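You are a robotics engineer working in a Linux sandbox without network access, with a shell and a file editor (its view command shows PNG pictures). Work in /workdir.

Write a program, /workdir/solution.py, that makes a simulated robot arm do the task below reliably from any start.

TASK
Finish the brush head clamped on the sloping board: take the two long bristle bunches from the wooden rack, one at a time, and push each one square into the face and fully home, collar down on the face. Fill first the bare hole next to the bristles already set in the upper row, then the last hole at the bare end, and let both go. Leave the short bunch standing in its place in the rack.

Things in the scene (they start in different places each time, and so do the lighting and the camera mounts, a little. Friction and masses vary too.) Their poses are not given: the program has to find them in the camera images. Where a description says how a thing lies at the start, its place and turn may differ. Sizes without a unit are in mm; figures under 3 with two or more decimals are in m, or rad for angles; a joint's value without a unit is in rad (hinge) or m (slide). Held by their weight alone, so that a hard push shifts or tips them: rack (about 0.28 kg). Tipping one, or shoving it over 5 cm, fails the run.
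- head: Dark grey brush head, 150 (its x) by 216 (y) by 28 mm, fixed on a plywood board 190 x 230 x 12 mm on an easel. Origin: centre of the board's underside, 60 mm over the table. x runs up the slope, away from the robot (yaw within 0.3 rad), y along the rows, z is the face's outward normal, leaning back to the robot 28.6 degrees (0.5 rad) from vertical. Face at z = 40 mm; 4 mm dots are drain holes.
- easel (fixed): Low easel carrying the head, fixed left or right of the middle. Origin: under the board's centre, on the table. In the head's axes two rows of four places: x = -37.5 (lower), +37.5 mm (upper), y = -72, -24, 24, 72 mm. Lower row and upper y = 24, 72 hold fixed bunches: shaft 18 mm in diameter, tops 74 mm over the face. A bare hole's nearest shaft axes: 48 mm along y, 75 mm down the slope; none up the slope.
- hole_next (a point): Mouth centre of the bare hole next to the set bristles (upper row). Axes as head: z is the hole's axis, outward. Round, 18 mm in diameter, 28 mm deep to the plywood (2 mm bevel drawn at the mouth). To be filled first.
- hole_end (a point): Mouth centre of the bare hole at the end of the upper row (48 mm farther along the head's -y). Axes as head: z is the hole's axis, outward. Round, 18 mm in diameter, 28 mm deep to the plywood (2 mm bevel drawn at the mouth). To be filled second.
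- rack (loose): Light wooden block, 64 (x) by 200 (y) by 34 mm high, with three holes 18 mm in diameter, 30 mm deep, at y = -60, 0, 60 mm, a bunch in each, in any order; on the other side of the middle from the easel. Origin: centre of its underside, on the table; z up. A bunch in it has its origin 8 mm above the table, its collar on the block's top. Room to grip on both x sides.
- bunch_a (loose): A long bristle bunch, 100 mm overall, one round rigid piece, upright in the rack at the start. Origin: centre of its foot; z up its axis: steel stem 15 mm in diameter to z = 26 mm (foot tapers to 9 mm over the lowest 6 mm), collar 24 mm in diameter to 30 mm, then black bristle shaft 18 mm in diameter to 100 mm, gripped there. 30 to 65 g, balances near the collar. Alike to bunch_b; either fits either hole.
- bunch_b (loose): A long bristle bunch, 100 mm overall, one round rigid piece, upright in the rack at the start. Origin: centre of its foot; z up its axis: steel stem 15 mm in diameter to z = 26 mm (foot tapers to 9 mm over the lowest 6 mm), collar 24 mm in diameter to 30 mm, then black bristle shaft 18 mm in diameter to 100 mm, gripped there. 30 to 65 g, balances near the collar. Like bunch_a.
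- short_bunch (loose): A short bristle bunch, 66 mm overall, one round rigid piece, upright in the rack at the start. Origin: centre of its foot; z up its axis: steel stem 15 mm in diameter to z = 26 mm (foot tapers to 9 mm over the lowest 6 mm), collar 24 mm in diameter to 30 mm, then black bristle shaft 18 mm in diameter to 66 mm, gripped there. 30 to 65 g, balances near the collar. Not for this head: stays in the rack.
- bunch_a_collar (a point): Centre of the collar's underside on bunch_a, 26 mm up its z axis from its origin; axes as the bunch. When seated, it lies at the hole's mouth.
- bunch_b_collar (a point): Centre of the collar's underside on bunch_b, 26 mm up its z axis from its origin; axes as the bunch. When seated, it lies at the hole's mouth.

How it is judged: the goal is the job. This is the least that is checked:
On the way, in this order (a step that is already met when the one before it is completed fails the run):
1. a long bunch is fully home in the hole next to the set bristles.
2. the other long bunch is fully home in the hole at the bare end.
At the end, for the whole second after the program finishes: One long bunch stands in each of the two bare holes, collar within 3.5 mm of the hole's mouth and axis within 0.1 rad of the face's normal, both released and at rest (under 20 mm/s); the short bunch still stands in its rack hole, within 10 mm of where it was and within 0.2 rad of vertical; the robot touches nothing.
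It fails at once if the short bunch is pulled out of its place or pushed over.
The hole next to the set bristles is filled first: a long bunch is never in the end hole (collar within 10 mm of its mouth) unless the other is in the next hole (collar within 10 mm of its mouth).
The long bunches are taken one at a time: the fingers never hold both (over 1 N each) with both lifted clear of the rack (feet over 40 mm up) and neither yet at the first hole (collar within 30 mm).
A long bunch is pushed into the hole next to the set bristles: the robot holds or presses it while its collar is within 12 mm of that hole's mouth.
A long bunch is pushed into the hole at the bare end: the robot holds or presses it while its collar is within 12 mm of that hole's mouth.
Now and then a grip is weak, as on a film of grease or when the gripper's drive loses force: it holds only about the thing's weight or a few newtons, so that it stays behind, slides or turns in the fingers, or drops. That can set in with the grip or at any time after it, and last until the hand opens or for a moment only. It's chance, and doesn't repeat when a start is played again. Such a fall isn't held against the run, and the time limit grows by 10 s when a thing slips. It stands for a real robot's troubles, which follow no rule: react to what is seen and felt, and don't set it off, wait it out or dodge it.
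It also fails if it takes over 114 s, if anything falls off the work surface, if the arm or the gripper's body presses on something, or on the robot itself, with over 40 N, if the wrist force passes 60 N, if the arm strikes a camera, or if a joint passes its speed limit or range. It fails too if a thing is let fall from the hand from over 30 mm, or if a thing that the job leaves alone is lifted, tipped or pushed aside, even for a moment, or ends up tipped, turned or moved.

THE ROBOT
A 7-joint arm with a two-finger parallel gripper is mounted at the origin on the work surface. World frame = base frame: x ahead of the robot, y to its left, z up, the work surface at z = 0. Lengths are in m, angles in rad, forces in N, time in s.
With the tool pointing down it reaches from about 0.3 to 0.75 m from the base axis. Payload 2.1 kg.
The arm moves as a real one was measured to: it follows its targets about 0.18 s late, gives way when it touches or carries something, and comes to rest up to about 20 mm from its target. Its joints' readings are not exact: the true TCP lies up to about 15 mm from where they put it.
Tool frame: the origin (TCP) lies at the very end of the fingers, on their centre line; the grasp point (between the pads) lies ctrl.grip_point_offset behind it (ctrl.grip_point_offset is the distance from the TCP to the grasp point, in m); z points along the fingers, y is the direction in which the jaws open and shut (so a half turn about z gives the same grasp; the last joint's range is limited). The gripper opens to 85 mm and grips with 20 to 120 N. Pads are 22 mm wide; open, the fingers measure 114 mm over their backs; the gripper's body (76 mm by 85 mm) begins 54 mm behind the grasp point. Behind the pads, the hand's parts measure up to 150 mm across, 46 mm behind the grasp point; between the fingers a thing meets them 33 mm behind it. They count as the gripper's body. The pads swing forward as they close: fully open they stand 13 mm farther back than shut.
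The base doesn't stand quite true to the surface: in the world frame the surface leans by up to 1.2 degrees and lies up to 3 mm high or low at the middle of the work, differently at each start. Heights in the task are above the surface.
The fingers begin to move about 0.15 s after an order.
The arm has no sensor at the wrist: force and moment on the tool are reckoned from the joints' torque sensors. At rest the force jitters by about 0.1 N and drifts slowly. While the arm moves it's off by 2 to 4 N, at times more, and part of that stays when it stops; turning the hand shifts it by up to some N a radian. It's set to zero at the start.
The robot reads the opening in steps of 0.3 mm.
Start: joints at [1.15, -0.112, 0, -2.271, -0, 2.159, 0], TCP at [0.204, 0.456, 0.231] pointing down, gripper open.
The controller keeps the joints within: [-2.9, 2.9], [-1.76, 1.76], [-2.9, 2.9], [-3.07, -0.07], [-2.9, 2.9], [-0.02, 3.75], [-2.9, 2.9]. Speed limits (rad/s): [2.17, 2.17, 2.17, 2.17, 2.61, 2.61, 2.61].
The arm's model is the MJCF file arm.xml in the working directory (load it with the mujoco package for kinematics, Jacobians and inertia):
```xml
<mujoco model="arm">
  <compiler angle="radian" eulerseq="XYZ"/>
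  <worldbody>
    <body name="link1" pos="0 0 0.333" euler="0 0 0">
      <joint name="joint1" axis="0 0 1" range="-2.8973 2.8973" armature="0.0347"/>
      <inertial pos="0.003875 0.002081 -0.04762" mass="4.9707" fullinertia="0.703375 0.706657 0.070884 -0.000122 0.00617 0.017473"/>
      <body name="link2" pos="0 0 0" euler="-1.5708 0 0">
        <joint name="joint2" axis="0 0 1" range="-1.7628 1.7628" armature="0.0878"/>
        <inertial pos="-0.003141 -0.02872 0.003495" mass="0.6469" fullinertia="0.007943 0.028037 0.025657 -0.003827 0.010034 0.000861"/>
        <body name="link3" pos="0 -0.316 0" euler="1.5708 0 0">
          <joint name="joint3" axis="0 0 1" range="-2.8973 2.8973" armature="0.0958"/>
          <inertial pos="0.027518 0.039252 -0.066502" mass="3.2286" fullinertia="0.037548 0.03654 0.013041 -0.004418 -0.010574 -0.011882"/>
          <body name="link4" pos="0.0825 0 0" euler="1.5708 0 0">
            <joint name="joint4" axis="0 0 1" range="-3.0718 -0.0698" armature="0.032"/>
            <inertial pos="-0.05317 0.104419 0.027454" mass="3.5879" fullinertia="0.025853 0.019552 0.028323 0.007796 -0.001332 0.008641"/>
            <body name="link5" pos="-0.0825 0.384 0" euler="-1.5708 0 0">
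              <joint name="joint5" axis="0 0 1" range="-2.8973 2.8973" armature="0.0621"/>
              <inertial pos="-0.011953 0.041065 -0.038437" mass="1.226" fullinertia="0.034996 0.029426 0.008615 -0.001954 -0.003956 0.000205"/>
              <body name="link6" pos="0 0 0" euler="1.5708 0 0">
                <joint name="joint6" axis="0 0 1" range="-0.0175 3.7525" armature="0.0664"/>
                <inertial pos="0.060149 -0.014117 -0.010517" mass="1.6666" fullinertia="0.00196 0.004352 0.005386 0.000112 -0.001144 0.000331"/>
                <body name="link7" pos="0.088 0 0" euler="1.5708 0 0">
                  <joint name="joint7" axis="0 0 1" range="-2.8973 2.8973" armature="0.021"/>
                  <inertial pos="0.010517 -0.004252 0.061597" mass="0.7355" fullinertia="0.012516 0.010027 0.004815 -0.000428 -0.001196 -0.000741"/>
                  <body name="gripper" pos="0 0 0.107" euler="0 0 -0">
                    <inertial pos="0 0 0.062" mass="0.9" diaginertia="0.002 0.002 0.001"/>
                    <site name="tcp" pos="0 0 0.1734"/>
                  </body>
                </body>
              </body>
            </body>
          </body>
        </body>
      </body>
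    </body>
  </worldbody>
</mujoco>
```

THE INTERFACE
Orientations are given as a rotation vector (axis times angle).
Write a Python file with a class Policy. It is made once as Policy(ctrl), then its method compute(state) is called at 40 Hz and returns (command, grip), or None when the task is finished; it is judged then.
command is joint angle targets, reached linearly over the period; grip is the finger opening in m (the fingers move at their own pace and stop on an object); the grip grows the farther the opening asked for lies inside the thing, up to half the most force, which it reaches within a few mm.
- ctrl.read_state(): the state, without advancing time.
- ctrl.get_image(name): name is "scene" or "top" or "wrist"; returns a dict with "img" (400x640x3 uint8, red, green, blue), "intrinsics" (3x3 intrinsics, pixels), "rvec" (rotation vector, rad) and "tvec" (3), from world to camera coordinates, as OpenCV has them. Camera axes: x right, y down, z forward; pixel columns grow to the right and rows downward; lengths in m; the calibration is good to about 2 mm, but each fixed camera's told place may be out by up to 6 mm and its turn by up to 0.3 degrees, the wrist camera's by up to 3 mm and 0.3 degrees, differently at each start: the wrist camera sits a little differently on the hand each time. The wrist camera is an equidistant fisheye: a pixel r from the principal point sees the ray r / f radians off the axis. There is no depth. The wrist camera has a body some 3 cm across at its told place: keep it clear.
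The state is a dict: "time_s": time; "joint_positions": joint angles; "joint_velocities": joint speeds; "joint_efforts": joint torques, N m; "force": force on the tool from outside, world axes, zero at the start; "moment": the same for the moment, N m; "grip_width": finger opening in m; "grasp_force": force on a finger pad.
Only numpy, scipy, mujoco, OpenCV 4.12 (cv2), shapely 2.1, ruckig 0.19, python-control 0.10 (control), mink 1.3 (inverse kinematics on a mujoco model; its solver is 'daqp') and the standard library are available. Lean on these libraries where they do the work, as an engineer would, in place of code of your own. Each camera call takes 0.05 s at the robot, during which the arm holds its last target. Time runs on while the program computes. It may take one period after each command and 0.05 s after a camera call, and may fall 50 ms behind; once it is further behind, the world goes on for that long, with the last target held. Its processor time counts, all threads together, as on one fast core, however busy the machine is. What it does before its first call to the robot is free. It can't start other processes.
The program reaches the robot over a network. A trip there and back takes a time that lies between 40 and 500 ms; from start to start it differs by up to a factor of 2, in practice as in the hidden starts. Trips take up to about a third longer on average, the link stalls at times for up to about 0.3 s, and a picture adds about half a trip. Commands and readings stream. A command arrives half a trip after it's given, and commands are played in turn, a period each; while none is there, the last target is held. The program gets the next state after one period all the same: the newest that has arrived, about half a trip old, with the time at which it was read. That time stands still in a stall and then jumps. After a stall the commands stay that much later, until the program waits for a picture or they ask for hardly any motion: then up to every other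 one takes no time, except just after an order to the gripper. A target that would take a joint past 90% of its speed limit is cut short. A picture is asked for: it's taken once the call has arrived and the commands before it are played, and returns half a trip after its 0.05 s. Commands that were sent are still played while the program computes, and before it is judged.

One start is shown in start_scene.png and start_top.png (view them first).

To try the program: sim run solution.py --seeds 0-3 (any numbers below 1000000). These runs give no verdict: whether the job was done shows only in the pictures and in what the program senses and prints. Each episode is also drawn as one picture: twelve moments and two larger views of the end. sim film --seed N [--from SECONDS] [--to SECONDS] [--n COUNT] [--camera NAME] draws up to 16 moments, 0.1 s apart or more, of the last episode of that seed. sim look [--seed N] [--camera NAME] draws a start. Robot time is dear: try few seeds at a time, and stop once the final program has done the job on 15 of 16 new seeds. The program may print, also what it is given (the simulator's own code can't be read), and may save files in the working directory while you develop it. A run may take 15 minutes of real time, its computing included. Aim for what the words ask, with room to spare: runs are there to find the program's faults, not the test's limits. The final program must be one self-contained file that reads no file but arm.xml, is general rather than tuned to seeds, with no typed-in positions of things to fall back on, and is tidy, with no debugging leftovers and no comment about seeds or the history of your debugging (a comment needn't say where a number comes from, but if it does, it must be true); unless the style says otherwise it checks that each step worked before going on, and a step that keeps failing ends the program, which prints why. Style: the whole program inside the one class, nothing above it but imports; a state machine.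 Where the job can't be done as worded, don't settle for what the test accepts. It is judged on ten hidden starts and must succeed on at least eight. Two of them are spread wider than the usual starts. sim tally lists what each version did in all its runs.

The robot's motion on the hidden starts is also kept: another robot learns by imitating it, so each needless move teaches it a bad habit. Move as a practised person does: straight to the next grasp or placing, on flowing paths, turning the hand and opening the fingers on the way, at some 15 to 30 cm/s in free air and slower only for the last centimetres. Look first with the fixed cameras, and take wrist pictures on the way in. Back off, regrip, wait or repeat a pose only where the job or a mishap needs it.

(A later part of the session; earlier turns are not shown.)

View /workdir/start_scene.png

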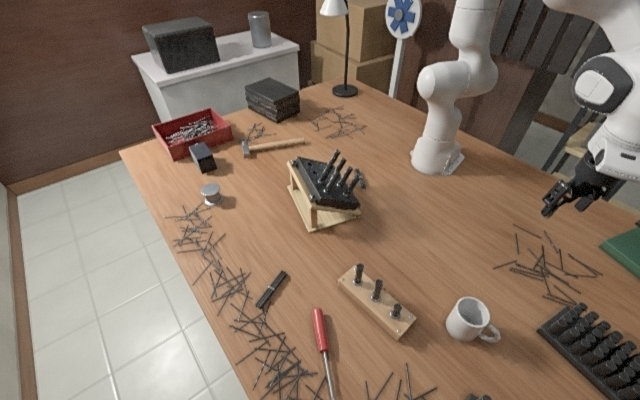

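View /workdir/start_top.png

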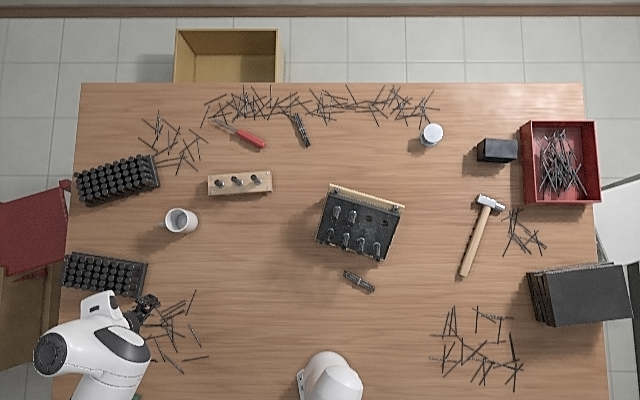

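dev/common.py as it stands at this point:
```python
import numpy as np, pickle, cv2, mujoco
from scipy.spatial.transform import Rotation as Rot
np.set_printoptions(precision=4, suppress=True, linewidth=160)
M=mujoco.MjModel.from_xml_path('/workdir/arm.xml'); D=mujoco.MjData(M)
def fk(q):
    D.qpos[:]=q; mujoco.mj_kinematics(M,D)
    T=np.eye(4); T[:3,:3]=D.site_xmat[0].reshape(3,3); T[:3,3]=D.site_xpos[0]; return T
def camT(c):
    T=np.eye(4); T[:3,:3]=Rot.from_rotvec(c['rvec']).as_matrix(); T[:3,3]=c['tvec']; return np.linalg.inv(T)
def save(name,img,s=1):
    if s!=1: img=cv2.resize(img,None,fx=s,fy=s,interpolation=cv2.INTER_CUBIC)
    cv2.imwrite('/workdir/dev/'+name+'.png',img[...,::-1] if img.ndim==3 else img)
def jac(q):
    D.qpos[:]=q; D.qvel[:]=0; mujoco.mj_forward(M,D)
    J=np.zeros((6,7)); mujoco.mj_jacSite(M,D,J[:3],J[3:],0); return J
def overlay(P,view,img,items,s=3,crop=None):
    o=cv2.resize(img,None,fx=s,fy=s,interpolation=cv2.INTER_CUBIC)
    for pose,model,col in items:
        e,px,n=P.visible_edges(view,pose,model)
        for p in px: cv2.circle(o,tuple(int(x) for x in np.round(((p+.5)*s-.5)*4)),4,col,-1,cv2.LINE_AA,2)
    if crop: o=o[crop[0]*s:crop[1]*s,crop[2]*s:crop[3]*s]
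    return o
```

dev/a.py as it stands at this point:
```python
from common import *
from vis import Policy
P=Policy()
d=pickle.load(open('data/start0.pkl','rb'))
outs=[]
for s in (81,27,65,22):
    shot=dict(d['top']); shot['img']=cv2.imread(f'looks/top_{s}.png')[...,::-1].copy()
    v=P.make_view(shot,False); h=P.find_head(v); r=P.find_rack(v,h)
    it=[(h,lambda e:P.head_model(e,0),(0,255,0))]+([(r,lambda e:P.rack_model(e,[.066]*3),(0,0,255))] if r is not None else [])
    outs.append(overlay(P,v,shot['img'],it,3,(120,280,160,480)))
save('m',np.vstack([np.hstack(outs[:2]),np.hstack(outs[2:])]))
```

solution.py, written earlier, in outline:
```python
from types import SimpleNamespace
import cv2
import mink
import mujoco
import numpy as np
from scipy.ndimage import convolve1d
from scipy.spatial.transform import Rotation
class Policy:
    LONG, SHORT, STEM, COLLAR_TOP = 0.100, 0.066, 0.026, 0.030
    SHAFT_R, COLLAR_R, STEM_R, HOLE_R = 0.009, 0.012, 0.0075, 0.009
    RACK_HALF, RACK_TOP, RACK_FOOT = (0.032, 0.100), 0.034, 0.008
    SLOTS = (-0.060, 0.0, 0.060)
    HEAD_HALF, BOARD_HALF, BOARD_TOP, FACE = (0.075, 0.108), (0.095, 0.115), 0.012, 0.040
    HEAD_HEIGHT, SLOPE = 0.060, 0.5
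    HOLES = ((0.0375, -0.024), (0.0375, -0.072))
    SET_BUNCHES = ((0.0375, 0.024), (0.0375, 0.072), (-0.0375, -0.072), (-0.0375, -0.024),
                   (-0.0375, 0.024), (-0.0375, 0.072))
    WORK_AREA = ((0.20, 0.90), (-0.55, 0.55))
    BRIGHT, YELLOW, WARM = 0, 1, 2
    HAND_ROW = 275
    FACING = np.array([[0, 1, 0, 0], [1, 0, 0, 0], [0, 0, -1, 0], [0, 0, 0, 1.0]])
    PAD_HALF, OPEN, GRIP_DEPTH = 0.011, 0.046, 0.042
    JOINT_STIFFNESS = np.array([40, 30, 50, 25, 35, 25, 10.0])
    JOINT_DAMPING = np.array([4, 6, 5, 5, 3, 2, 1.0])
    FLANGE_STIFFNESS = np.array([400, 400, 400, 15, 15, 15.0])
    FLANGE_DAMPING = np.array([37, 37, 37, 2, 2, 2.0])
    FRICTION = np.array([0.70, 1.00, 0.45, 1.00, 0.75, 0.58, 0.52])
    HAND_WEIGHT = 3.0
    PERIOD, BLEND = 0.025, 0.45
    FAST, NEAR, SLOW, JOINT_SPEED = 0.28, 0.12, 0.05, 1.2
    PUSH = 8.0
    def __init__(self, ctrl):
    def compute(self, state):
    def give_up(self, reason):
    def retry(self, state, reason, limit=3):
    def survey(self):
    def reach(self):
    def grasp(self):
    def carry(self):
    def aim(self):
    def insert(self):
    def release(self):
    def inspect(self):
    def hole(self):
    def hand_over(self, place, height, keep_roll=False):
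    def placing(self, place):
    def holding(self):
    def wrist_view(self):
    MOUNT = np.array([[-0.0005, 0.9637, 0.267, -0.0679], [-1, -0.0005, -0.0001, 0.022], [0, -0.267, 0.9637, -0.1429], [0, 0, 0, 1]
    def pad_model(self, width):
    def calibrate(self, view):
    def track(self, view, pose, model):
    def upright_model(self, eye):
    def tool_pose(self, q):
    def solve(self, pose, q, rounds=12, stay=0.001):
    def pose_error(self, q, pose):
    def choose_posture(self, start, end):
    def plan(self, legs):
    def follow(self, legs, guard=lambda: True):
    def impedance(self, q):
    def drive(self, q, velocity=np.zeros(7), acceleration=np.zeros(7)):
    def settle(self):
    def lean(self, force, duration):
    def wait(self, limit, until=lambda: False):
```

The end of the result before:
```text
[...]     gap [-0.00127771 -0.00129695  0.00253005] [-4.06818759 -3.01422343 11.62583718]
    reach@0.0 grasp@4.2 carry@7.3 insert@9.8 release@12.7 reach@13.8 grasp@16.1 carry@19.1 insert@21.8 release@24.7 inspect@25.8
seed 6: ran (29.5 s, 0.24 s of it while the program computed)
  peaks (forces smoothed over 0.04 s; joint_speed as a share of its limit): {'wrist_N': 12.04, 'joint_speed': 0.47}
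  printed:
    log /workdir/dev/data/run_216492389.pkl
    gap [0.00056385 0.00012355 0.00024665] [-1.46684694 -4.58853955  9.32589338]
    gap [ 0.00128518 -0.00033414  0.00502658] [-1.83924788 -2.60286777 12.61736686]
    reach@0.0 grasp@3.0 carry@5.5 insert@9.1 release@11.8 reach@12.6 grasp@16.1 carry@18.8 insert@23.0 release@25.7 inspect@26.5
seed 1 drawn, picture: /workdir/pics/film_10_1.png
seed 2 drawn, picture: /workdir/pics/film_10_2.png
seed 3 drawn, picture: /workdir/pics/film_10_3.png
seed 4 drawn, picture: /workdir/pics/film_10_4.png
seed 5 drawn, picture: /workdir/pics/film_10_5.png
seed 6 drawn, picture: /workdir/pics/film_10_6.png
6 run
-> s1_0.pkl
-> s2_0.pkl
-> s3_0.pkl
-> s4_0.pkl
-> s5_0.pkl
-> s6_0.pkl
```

```bash
cd /workdir/dev; python show.py s6_0; cp m.png m6.png; cp n.png n6.png; python show.py s3_0
```

View /workdir/dev/m.png

View /workdir/dev/n.png

View /workdir/dev/n6.png

```text
grasp [ 0.5138  1.2031 -0.2866] [1.8325 1.5213 0.0057 0.317  0.0047 3.7913 5.2446] [-1.  1.  0. -1.  0.  1.  1.] 0.002
grasp [ 0.0842 -0.2551  0.336 ] [-2.0098 -1.0244  2.0934 -0.4694 -4.3753 -0.0443 -1.0555] [-1.  1. -1. -1.  1.  1. -1.] 0.01
insert [-1.3021  0.0761 -1.076 ] [ 3.4619 -0.9872 -4.1369 -3.5313  0.4439  0.958  -3.8231] [ 1.  1.  1. -1.  1.  1. -1.] 0.005
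grasp [0.5171 1.1591 0.6839] [-0.0207  1.582   0.7595  4.0141  2.5601 -2.3652  3.6799] [ 1.  1.  1. -1. -1.  1.  1.] 0.002
grasp [ 0.2783 -0.267   0.3132] [-0.2174 -0.7207 -0.5707 -0.178   0.7211  0.1079 -1.1721] [ 1.  1.  1. -1. -1.  1.  1.] 0.045
insert [-0.9825  0.453  -0.4586] [ 0.4759 -2.1151 -0.1466 -3.9369 -3.111   1.8943 -2.3214] [ 1.  1.  1. -1.  1.  1. -1.] 0.003
[(0, 'survey', 0.82), (0, 'survey', 0.74), (2, 'reach', 0.52), (2, 'reach', 0.68), (2, 'reach', 0.33), (3, 'aim', 0.84), (5, 'reach', 0.74), (5, 'reach', 0.35), (6, 'aim', 0.63)]
grasp [ 0.3813  1.1633 -0.1452] [ 0.0595 -0.8705  2.141  -1.9844 -0.9527  2.5523  2.0178] [-1.  1.  1. -1.  1.  1. -1.] 0.003
grasp [-0.3091 -0.4138  0.2803] [ 3.2031 -0.8457 -3.6921 -0.7962 -0.0623  0.0327  0.1645] [-1.  1.  1. -1.  1.  1. -1.] 0.01
insert [ 0.5837 -0.0507 -1.3693] [-0.9684  5.5493 -1.681   0.8582  2.4634  4.6785  1.684 ] [-1.  1.  1. -1. -1.  1.  1.] 0.003
grasp [-0.4194  0.8294  0.9049] [-3.4446 -2.4892  4.9498 -0.6731 -3.5971 -3.1449 -2.4902] [-1.  1.  1. -1.  1.  1. -1.] 0.002
grasp [-0.2719 -0.0168  0.277 ] [ 4.4361 -0.889  -4.3955 -0.9661  0.0654 -0.0815  0.8382] [-1.  1.  1. -1.  1.  1. -1.] 0.011
insert [ 1.0134 -0.5567 -0.8893] [-2.6563  6.1947 -0.7537  2.3507  1.9668  2.3367  0.5114] [-1.  1.  1. -1. -1.  1.  1.] 0.002
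[(0, 'survey', 0.87), (0, 'survey', 0.59), (2, 'reach', 0.57), (2, 'reach', 0.66), (2, 'reach', 0.37), (3, 'aim', 0.77), (5, 'reach', 0.68), (5, 'reach', 0.46), (6, 'aim', 0.66)]
```

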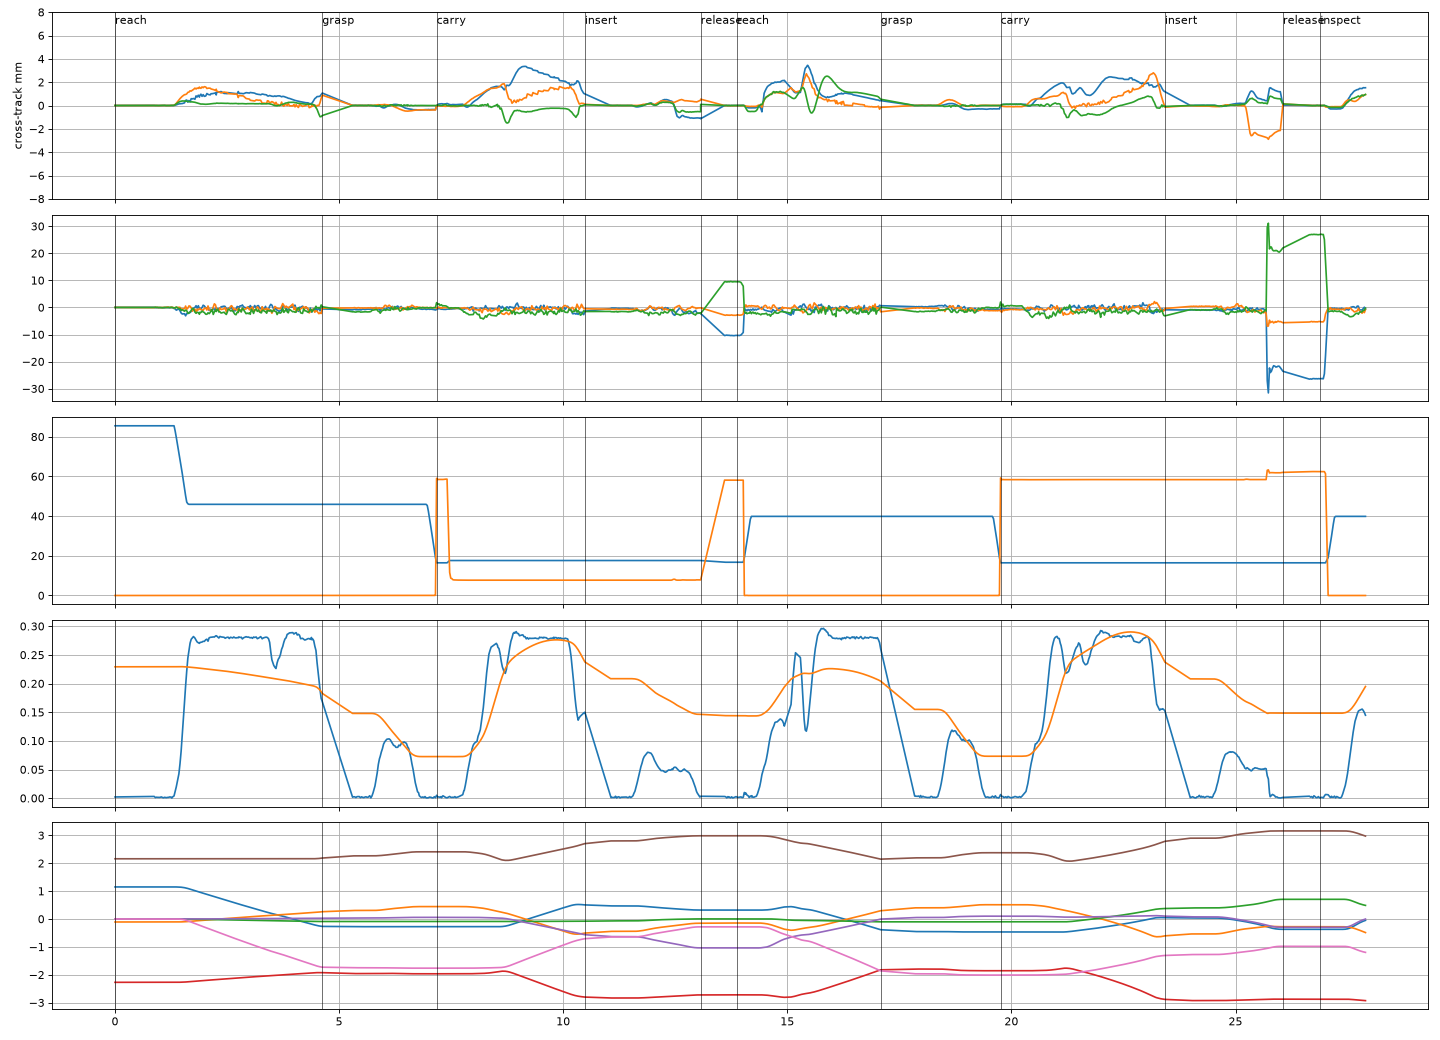

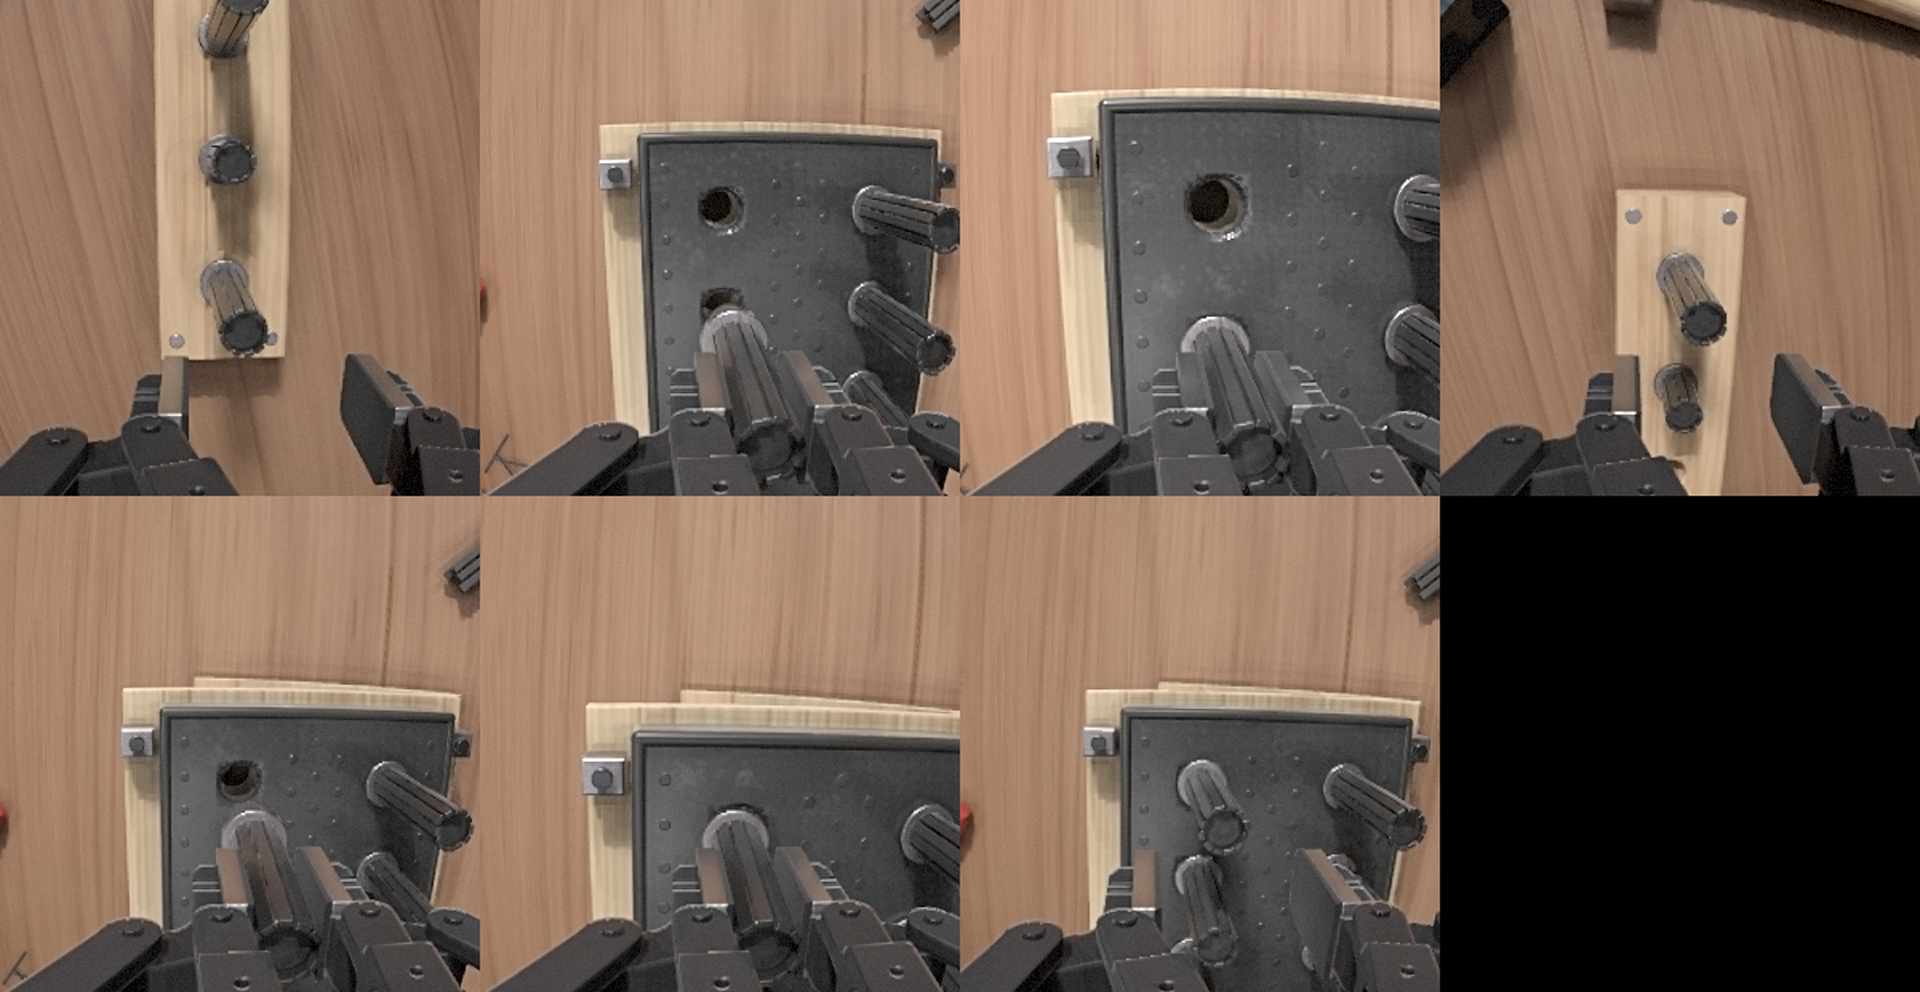

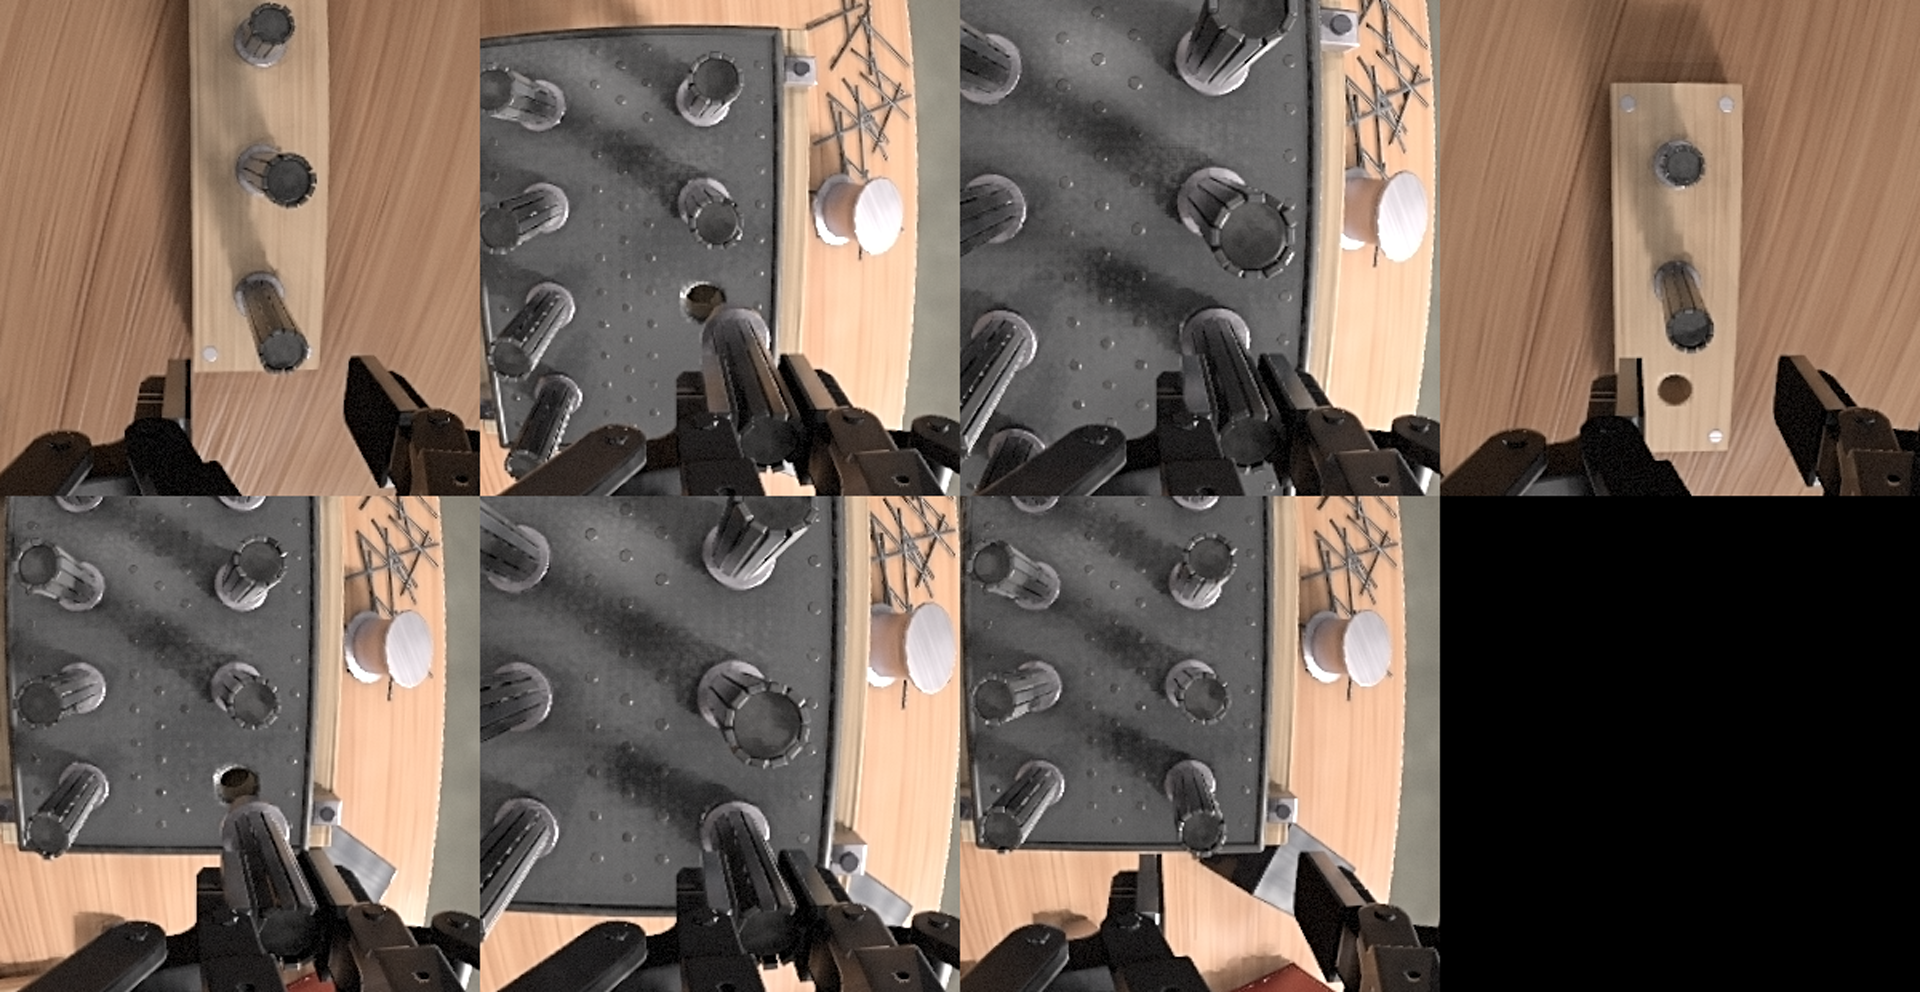

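```bash
cd /workdir/dev; cat >> common.py <<'E'
import sys,os
def policy():
    c=os.getcwd(); os.chdir('/workdir'); sys.path.insert(0,'/workdir')
    from solution import Policy
    P=Policy(None); os.chdir(c); return P
class Fake:
    def __init__(s,p): s.p=p
    def get_image(s,n): return s.p['shot']
    def read_state(s): return s.p['st']
def restore(P,p):
    import copy
    for k,v in p['vars'].items():
        if v is not None: setattr(P,k,copy.deepcopy(v))
    P.ctrl=Fake(p); P.reading=p['st']
def load(n): return pickle.load(open(f'/workdir/dev/data/{n}.pkl','rb'))
def rv(T): return Rot.from_matrix(T[:3,:3]).as_rotvec()
E
cat > a.py <<'E'
from common import *
P=policy(); np.set_printoptions(precision=1)
outs=[]
for n in range(7):
    d=load(f's{n}_0'); h0=None
    print('seed',n,'mount',d['pics'][-1]['vars']['mount_error'][:3,3]*1e3)
    for i,p in enumerate(d['pics']):
        if p['state'] in('aim','insert','inspect'):
            restore(P,p); v=P.wrist_view(); f=P.filled
            if p['state']!='inspect': v.hand.append((*P.in_hand[:2,3],-.04,P.in_hand[2,3],.014))
            m=lambda e:P.head_model(e,f)
            h,sh=P.track(v,P.head,m)
            if h0 is None: h0=h
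            e=np.linalg.inv(h0)@h; hole=np.r_[P.HOLES[min(f,1)],.04]
            B=np.linalg.inv(h@P.frame(hole))@v.tool@P.in_hand
            print(' ',p['state'],round(sh,2),(P.apply(e,hole)-hole)*1e3,rv(e)*1e3,'collar',P.apply(B,(0,0,.026))*1e3,B[:2,2]*1e3, 'inhand',P.in_hand[:3,3]*1e3,P.in_hand[:2,2]*1e3)
            if n in(3,6) and f==1: outs.append(overlay(P,v,p['shot']['img'],[(h,m,(0,255,0))],2,(0,300,100,560)))
save('m',np.vstack([np.hstack(outs[:2]),np.hstack(outs[2:])]))
E
python a.py
```

View /workdir/dev/m.png

```text
seed 0 mount [-1.7  2.8  0.6]
  aim 0.91 [-0. -0.  0.] [0. 0. 0.] collar [ 3.7  4.3 74.4] [11.8 10.9] inhand [-0.1  0.  58.6] [ 1.  -0.7]
  insert 0.95 [-1.   0.7 -1.7] [1.9 2.1 0.5] collar [ 1.8 -0.3  1.8] [-2.8  3.3] inhand [-0.1  0.  58.6] [ 1.  -0.7]
  aim 0.82 [-2.3 -2.3 -0.7] [-0.5  4.7  0.9] collar [ 1.4  2.2 72.8] [-4.9  1.9] inhand [-0.1  0.  58.2] [-0.1 -0.2]
  insert 0.85 [-2.7 -1.2 -1.5] [-3.1  4.4  3.1] collar [ 1.3 -1.3  1.3] [-1.3 -1.7] inhand [-0.1  0.  58.2] [-0.1 -0.2]
  inspect 0.81 [-2.4 -2.3 -0.9] [-2.2  5.6  1.5] collar [ 2.  -1.4 71. ] [-2.8 -2.7] inhand [-0.1  0.  58.2] [-0.1 -0.2]
seed 1 mount [ 0.1 -1.4  0.2]
  aim 0.75 [ 0.  0. -0.] [0. 0. 0.] collar [-1.1 -8.6 67.7] [ 7.8 -5. ] inhand [-0.3  0.  58.3] [-0.5  0.2]
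  insert 0.67 [-1.4  0.4 -1. ] [0.5 0.7 0.1] collar [ 0.   0.1 -1.2] [ 2.5 -0.5] inhand [-0.3  0.  58.3] [-0.5  0.2]
  aim 0.6 [-0.5  1.8 -0.5] [ 0.4 -0.9  9.2] collar [-0.  -1.1 70.1] [ 3.6 -1.7] inhand [ 0.7  0.  58.2] [-1.1  0.2]
  insert 0.59 [-2.3  2.7 -2. ] [ 5.8 -4.  35.5] collar [ 0.8 -2.3  2.8] [5.3 6.3] inhand [ 0.7  0.  58.2] [-1.1  0.2]
  inspect 0.69 [-4.   2.6 -9. ] [10.6  3.8 11.1] collar [ 3.1 -1.8 80.2] [-4.  12.2] inhand [ 0.7  0.  58.2] [-1.1  0.2]
seed 2 mount [-0.7  0.9  0.5]
  aim 0.9 [-0.  0. -0.] [ 0. -0.  0.] collar [ 2.4  2.4 76.2] [16.2 14.7] inhand [-0.3  0.  58.5] [ 0.5 -0.8]
  insert 0.65 [-2.6 -0.1 -6.6] [-3.4 25.9  1.3] collar [2.7 0.3 7.6] [-26.7  -3.4] inhand [-0.3  0.  58.5] [ 0.5 -0.8]
  aim 0.83 [-1.5 -1.6 -0.8] [ 0.2 -2.8 -0. ] collar [ 0.2 -0.2 71.2] [4.2 2.9] inhand [ 1.   0.  58.5] [-2.1  0.4]
  insert 0.69 [-4.  -1.1 -6.3] [-5.8 19.1  1.6] collar [ 2.9 -1.1  6.6] [-22.7  -4.7] inhand [ 1.   0.  58.5] [-2.1  0.4]
  inspect 0.78 [-1.6 -1.7 -0.4] [-3.6 -2.   0. ] collar [ 2.3 -0.6 72.8] [-4.8 -2.9] inhand [ 1.   0.  58.5] [-2.1  0.4]
seed 3 mount [1.3 0.8 0.6]
  aim 0.77 [ 0.  0. -0.] [0. 0. 0.] collar [ 2.1 -9.7 69.5] [10.   0.8] inhand [ 0.6  0.  58.3] [-1.6 -0. ]
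  insert 0.47 [ -3.9  -2.7 -20.2] [-1.3 -3.9 -6.3] collar [ 2.   2.  18.2] [9.2 0.1] inhand [ 0.6  0.  58.3] [-1.6 -0. ]
  aim 0.66 [-3.1  2.4 -6.5] [7.  1.6 0.6] collar [ 3.3 -2.6 76.3] [1.  2.4] inhand [ 0.2  0.  58.3] [-1.9 -0.7]
  insert 0.67 [-5.6  1.7  3. ] [7.9 1.7 2. ] collar [ 4.2 -2.8 -0.4] [-16.9  23.7] inhand [ 0.2  0.  58.3] [-1.9 -0.7]
  inspect 0.79 [-3.2  1.8 -5.9] [14.  -1.3 -1.9] collar [ 1.8 -0.6 80.2] [-16.8  32.7] inhand [ 0.2  0.  58.3] [-1.9 -0.7]
seed 4 mount [ 2.8  0.1 -0.6]
  aim 0.92 [ 0. -0.  0.] [-0. -0.  0.] collar [ 0.8  2.8 68.4] [ 4.7 -0.3] inhand [-0.1  0.  57.9] [ 0.5 -0.3]
  insert 0.93 [-1.   0.5 -0.5] [-6.1 -0.5  1.3] collar [ 1.3 -1.5  2. ] [-0.8 -5.3] inhand [-0.1  0.  57.9] [ 0.5 -0.3]
  aim 0.87 [-1.6 -1.4 -0.5] [-3.1  4.6 -0.6] collar [-0.  -0.8 71.3] [-1.7  1. ] inhand [ 0.8  0.  58.5] [-1.1  0.1]
  insert 0.83 [-2.2 -0.2 -0.9] [-4.3  3.4  2.8] collar [ 0.9 -2.   0.9] [ 0.9 -0.3] inhand [ 0.8  0.  58.5] [-1.1  0.1]
  inspect 0.78 [-1.5 -1.3 -0.3] [-3.8  6.8  0.2] collar [ 0.7 -1.4 70.5] [-2.8  0.2] inhand [ 0.8  0.  58.5] [-1.1  0.1]
seed 5 mount [4.4 1.8 0.9]
  aim 0.73 [ 0.  0. -0.] [ 0. -0.  0.] collar [ 0.7 -5.3 63.8] [3.4 3.8] inhand [ 0.   0.  58.1] [-1.5  0.5]
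  insert 0.71 [-1.2 -0.3 -0.5] [ 8.1 -3.9 -0.6] collar [0.5 0.9 1.9] [4.2 8.7] inhand [ 0.   0.  58.1] [-1.5  0.5]
  aim 0.68 [-0.1  1.4 -1.1] [12.   4.9  1.5] collar [-0.4 -0.  70.9] [-3.5  9.7] inhand [ 0.2  0.  58.6] [-0.8  0.3]
  insert 0.71 [-5.9  3.4 14.5] [ 7.2  6.9 -2.3] collar [  4.5  -3.6 -13. ] [-0.6 -0.6] inhand [ 0.2  0.  58.6] [-0.8  0.3]
  inspect 0.86 [-3.1  2.  -7.7] [18.  11.4  1.3] collar [ 1.4 -1.3 80.9] [-6.5 11.1] inhand [ 0.2  0.  58.6] [-0.8  0.3]
seed 6 mount [ 0.1  1.  -0.1]
  aim 0.84 [ 0.  0. -0.] [-0.  0. -0.] collar [ 7.   6.2 68.6] [-1.5 -7.2] inhand [-0.4  0.  58.3] [ 2.1 -0.7]
  insert 0.81 [-0.4  1.2 -1.6] [0.8 6.1 1.3] collar [ 1.1 -1.1  1.9] [-6.8  0.8] inhand [-0.4  0.  58.3] [ 2.1 -0.7]
  aim 0.63 [-2.5 -0.8 -3.5] [ 2.9 17.6 -3.8] collar [ 0.1  1.7 74.6] [-15.5   4.2] inhand [-0.3  0.  58.3] [-0.4 -0.6]
  insert 0.78 [-2.5  0.7 -6. ] [-7.7 40.   2.1] collar [ 1.2 -2.   7.6] [-25.3 -10.4] inhand [-0.3  0.  58.3] [-0.4 -0.6]
  inspect 0.71 [-2.4 -0.8 -5.1] [ 2.  35.1 -2.4] collar [ 1.5  0.3 78.3] [-23.8  -2.1] inhand [-0.3  0.  58.3] [-0.4 -0.6]
```

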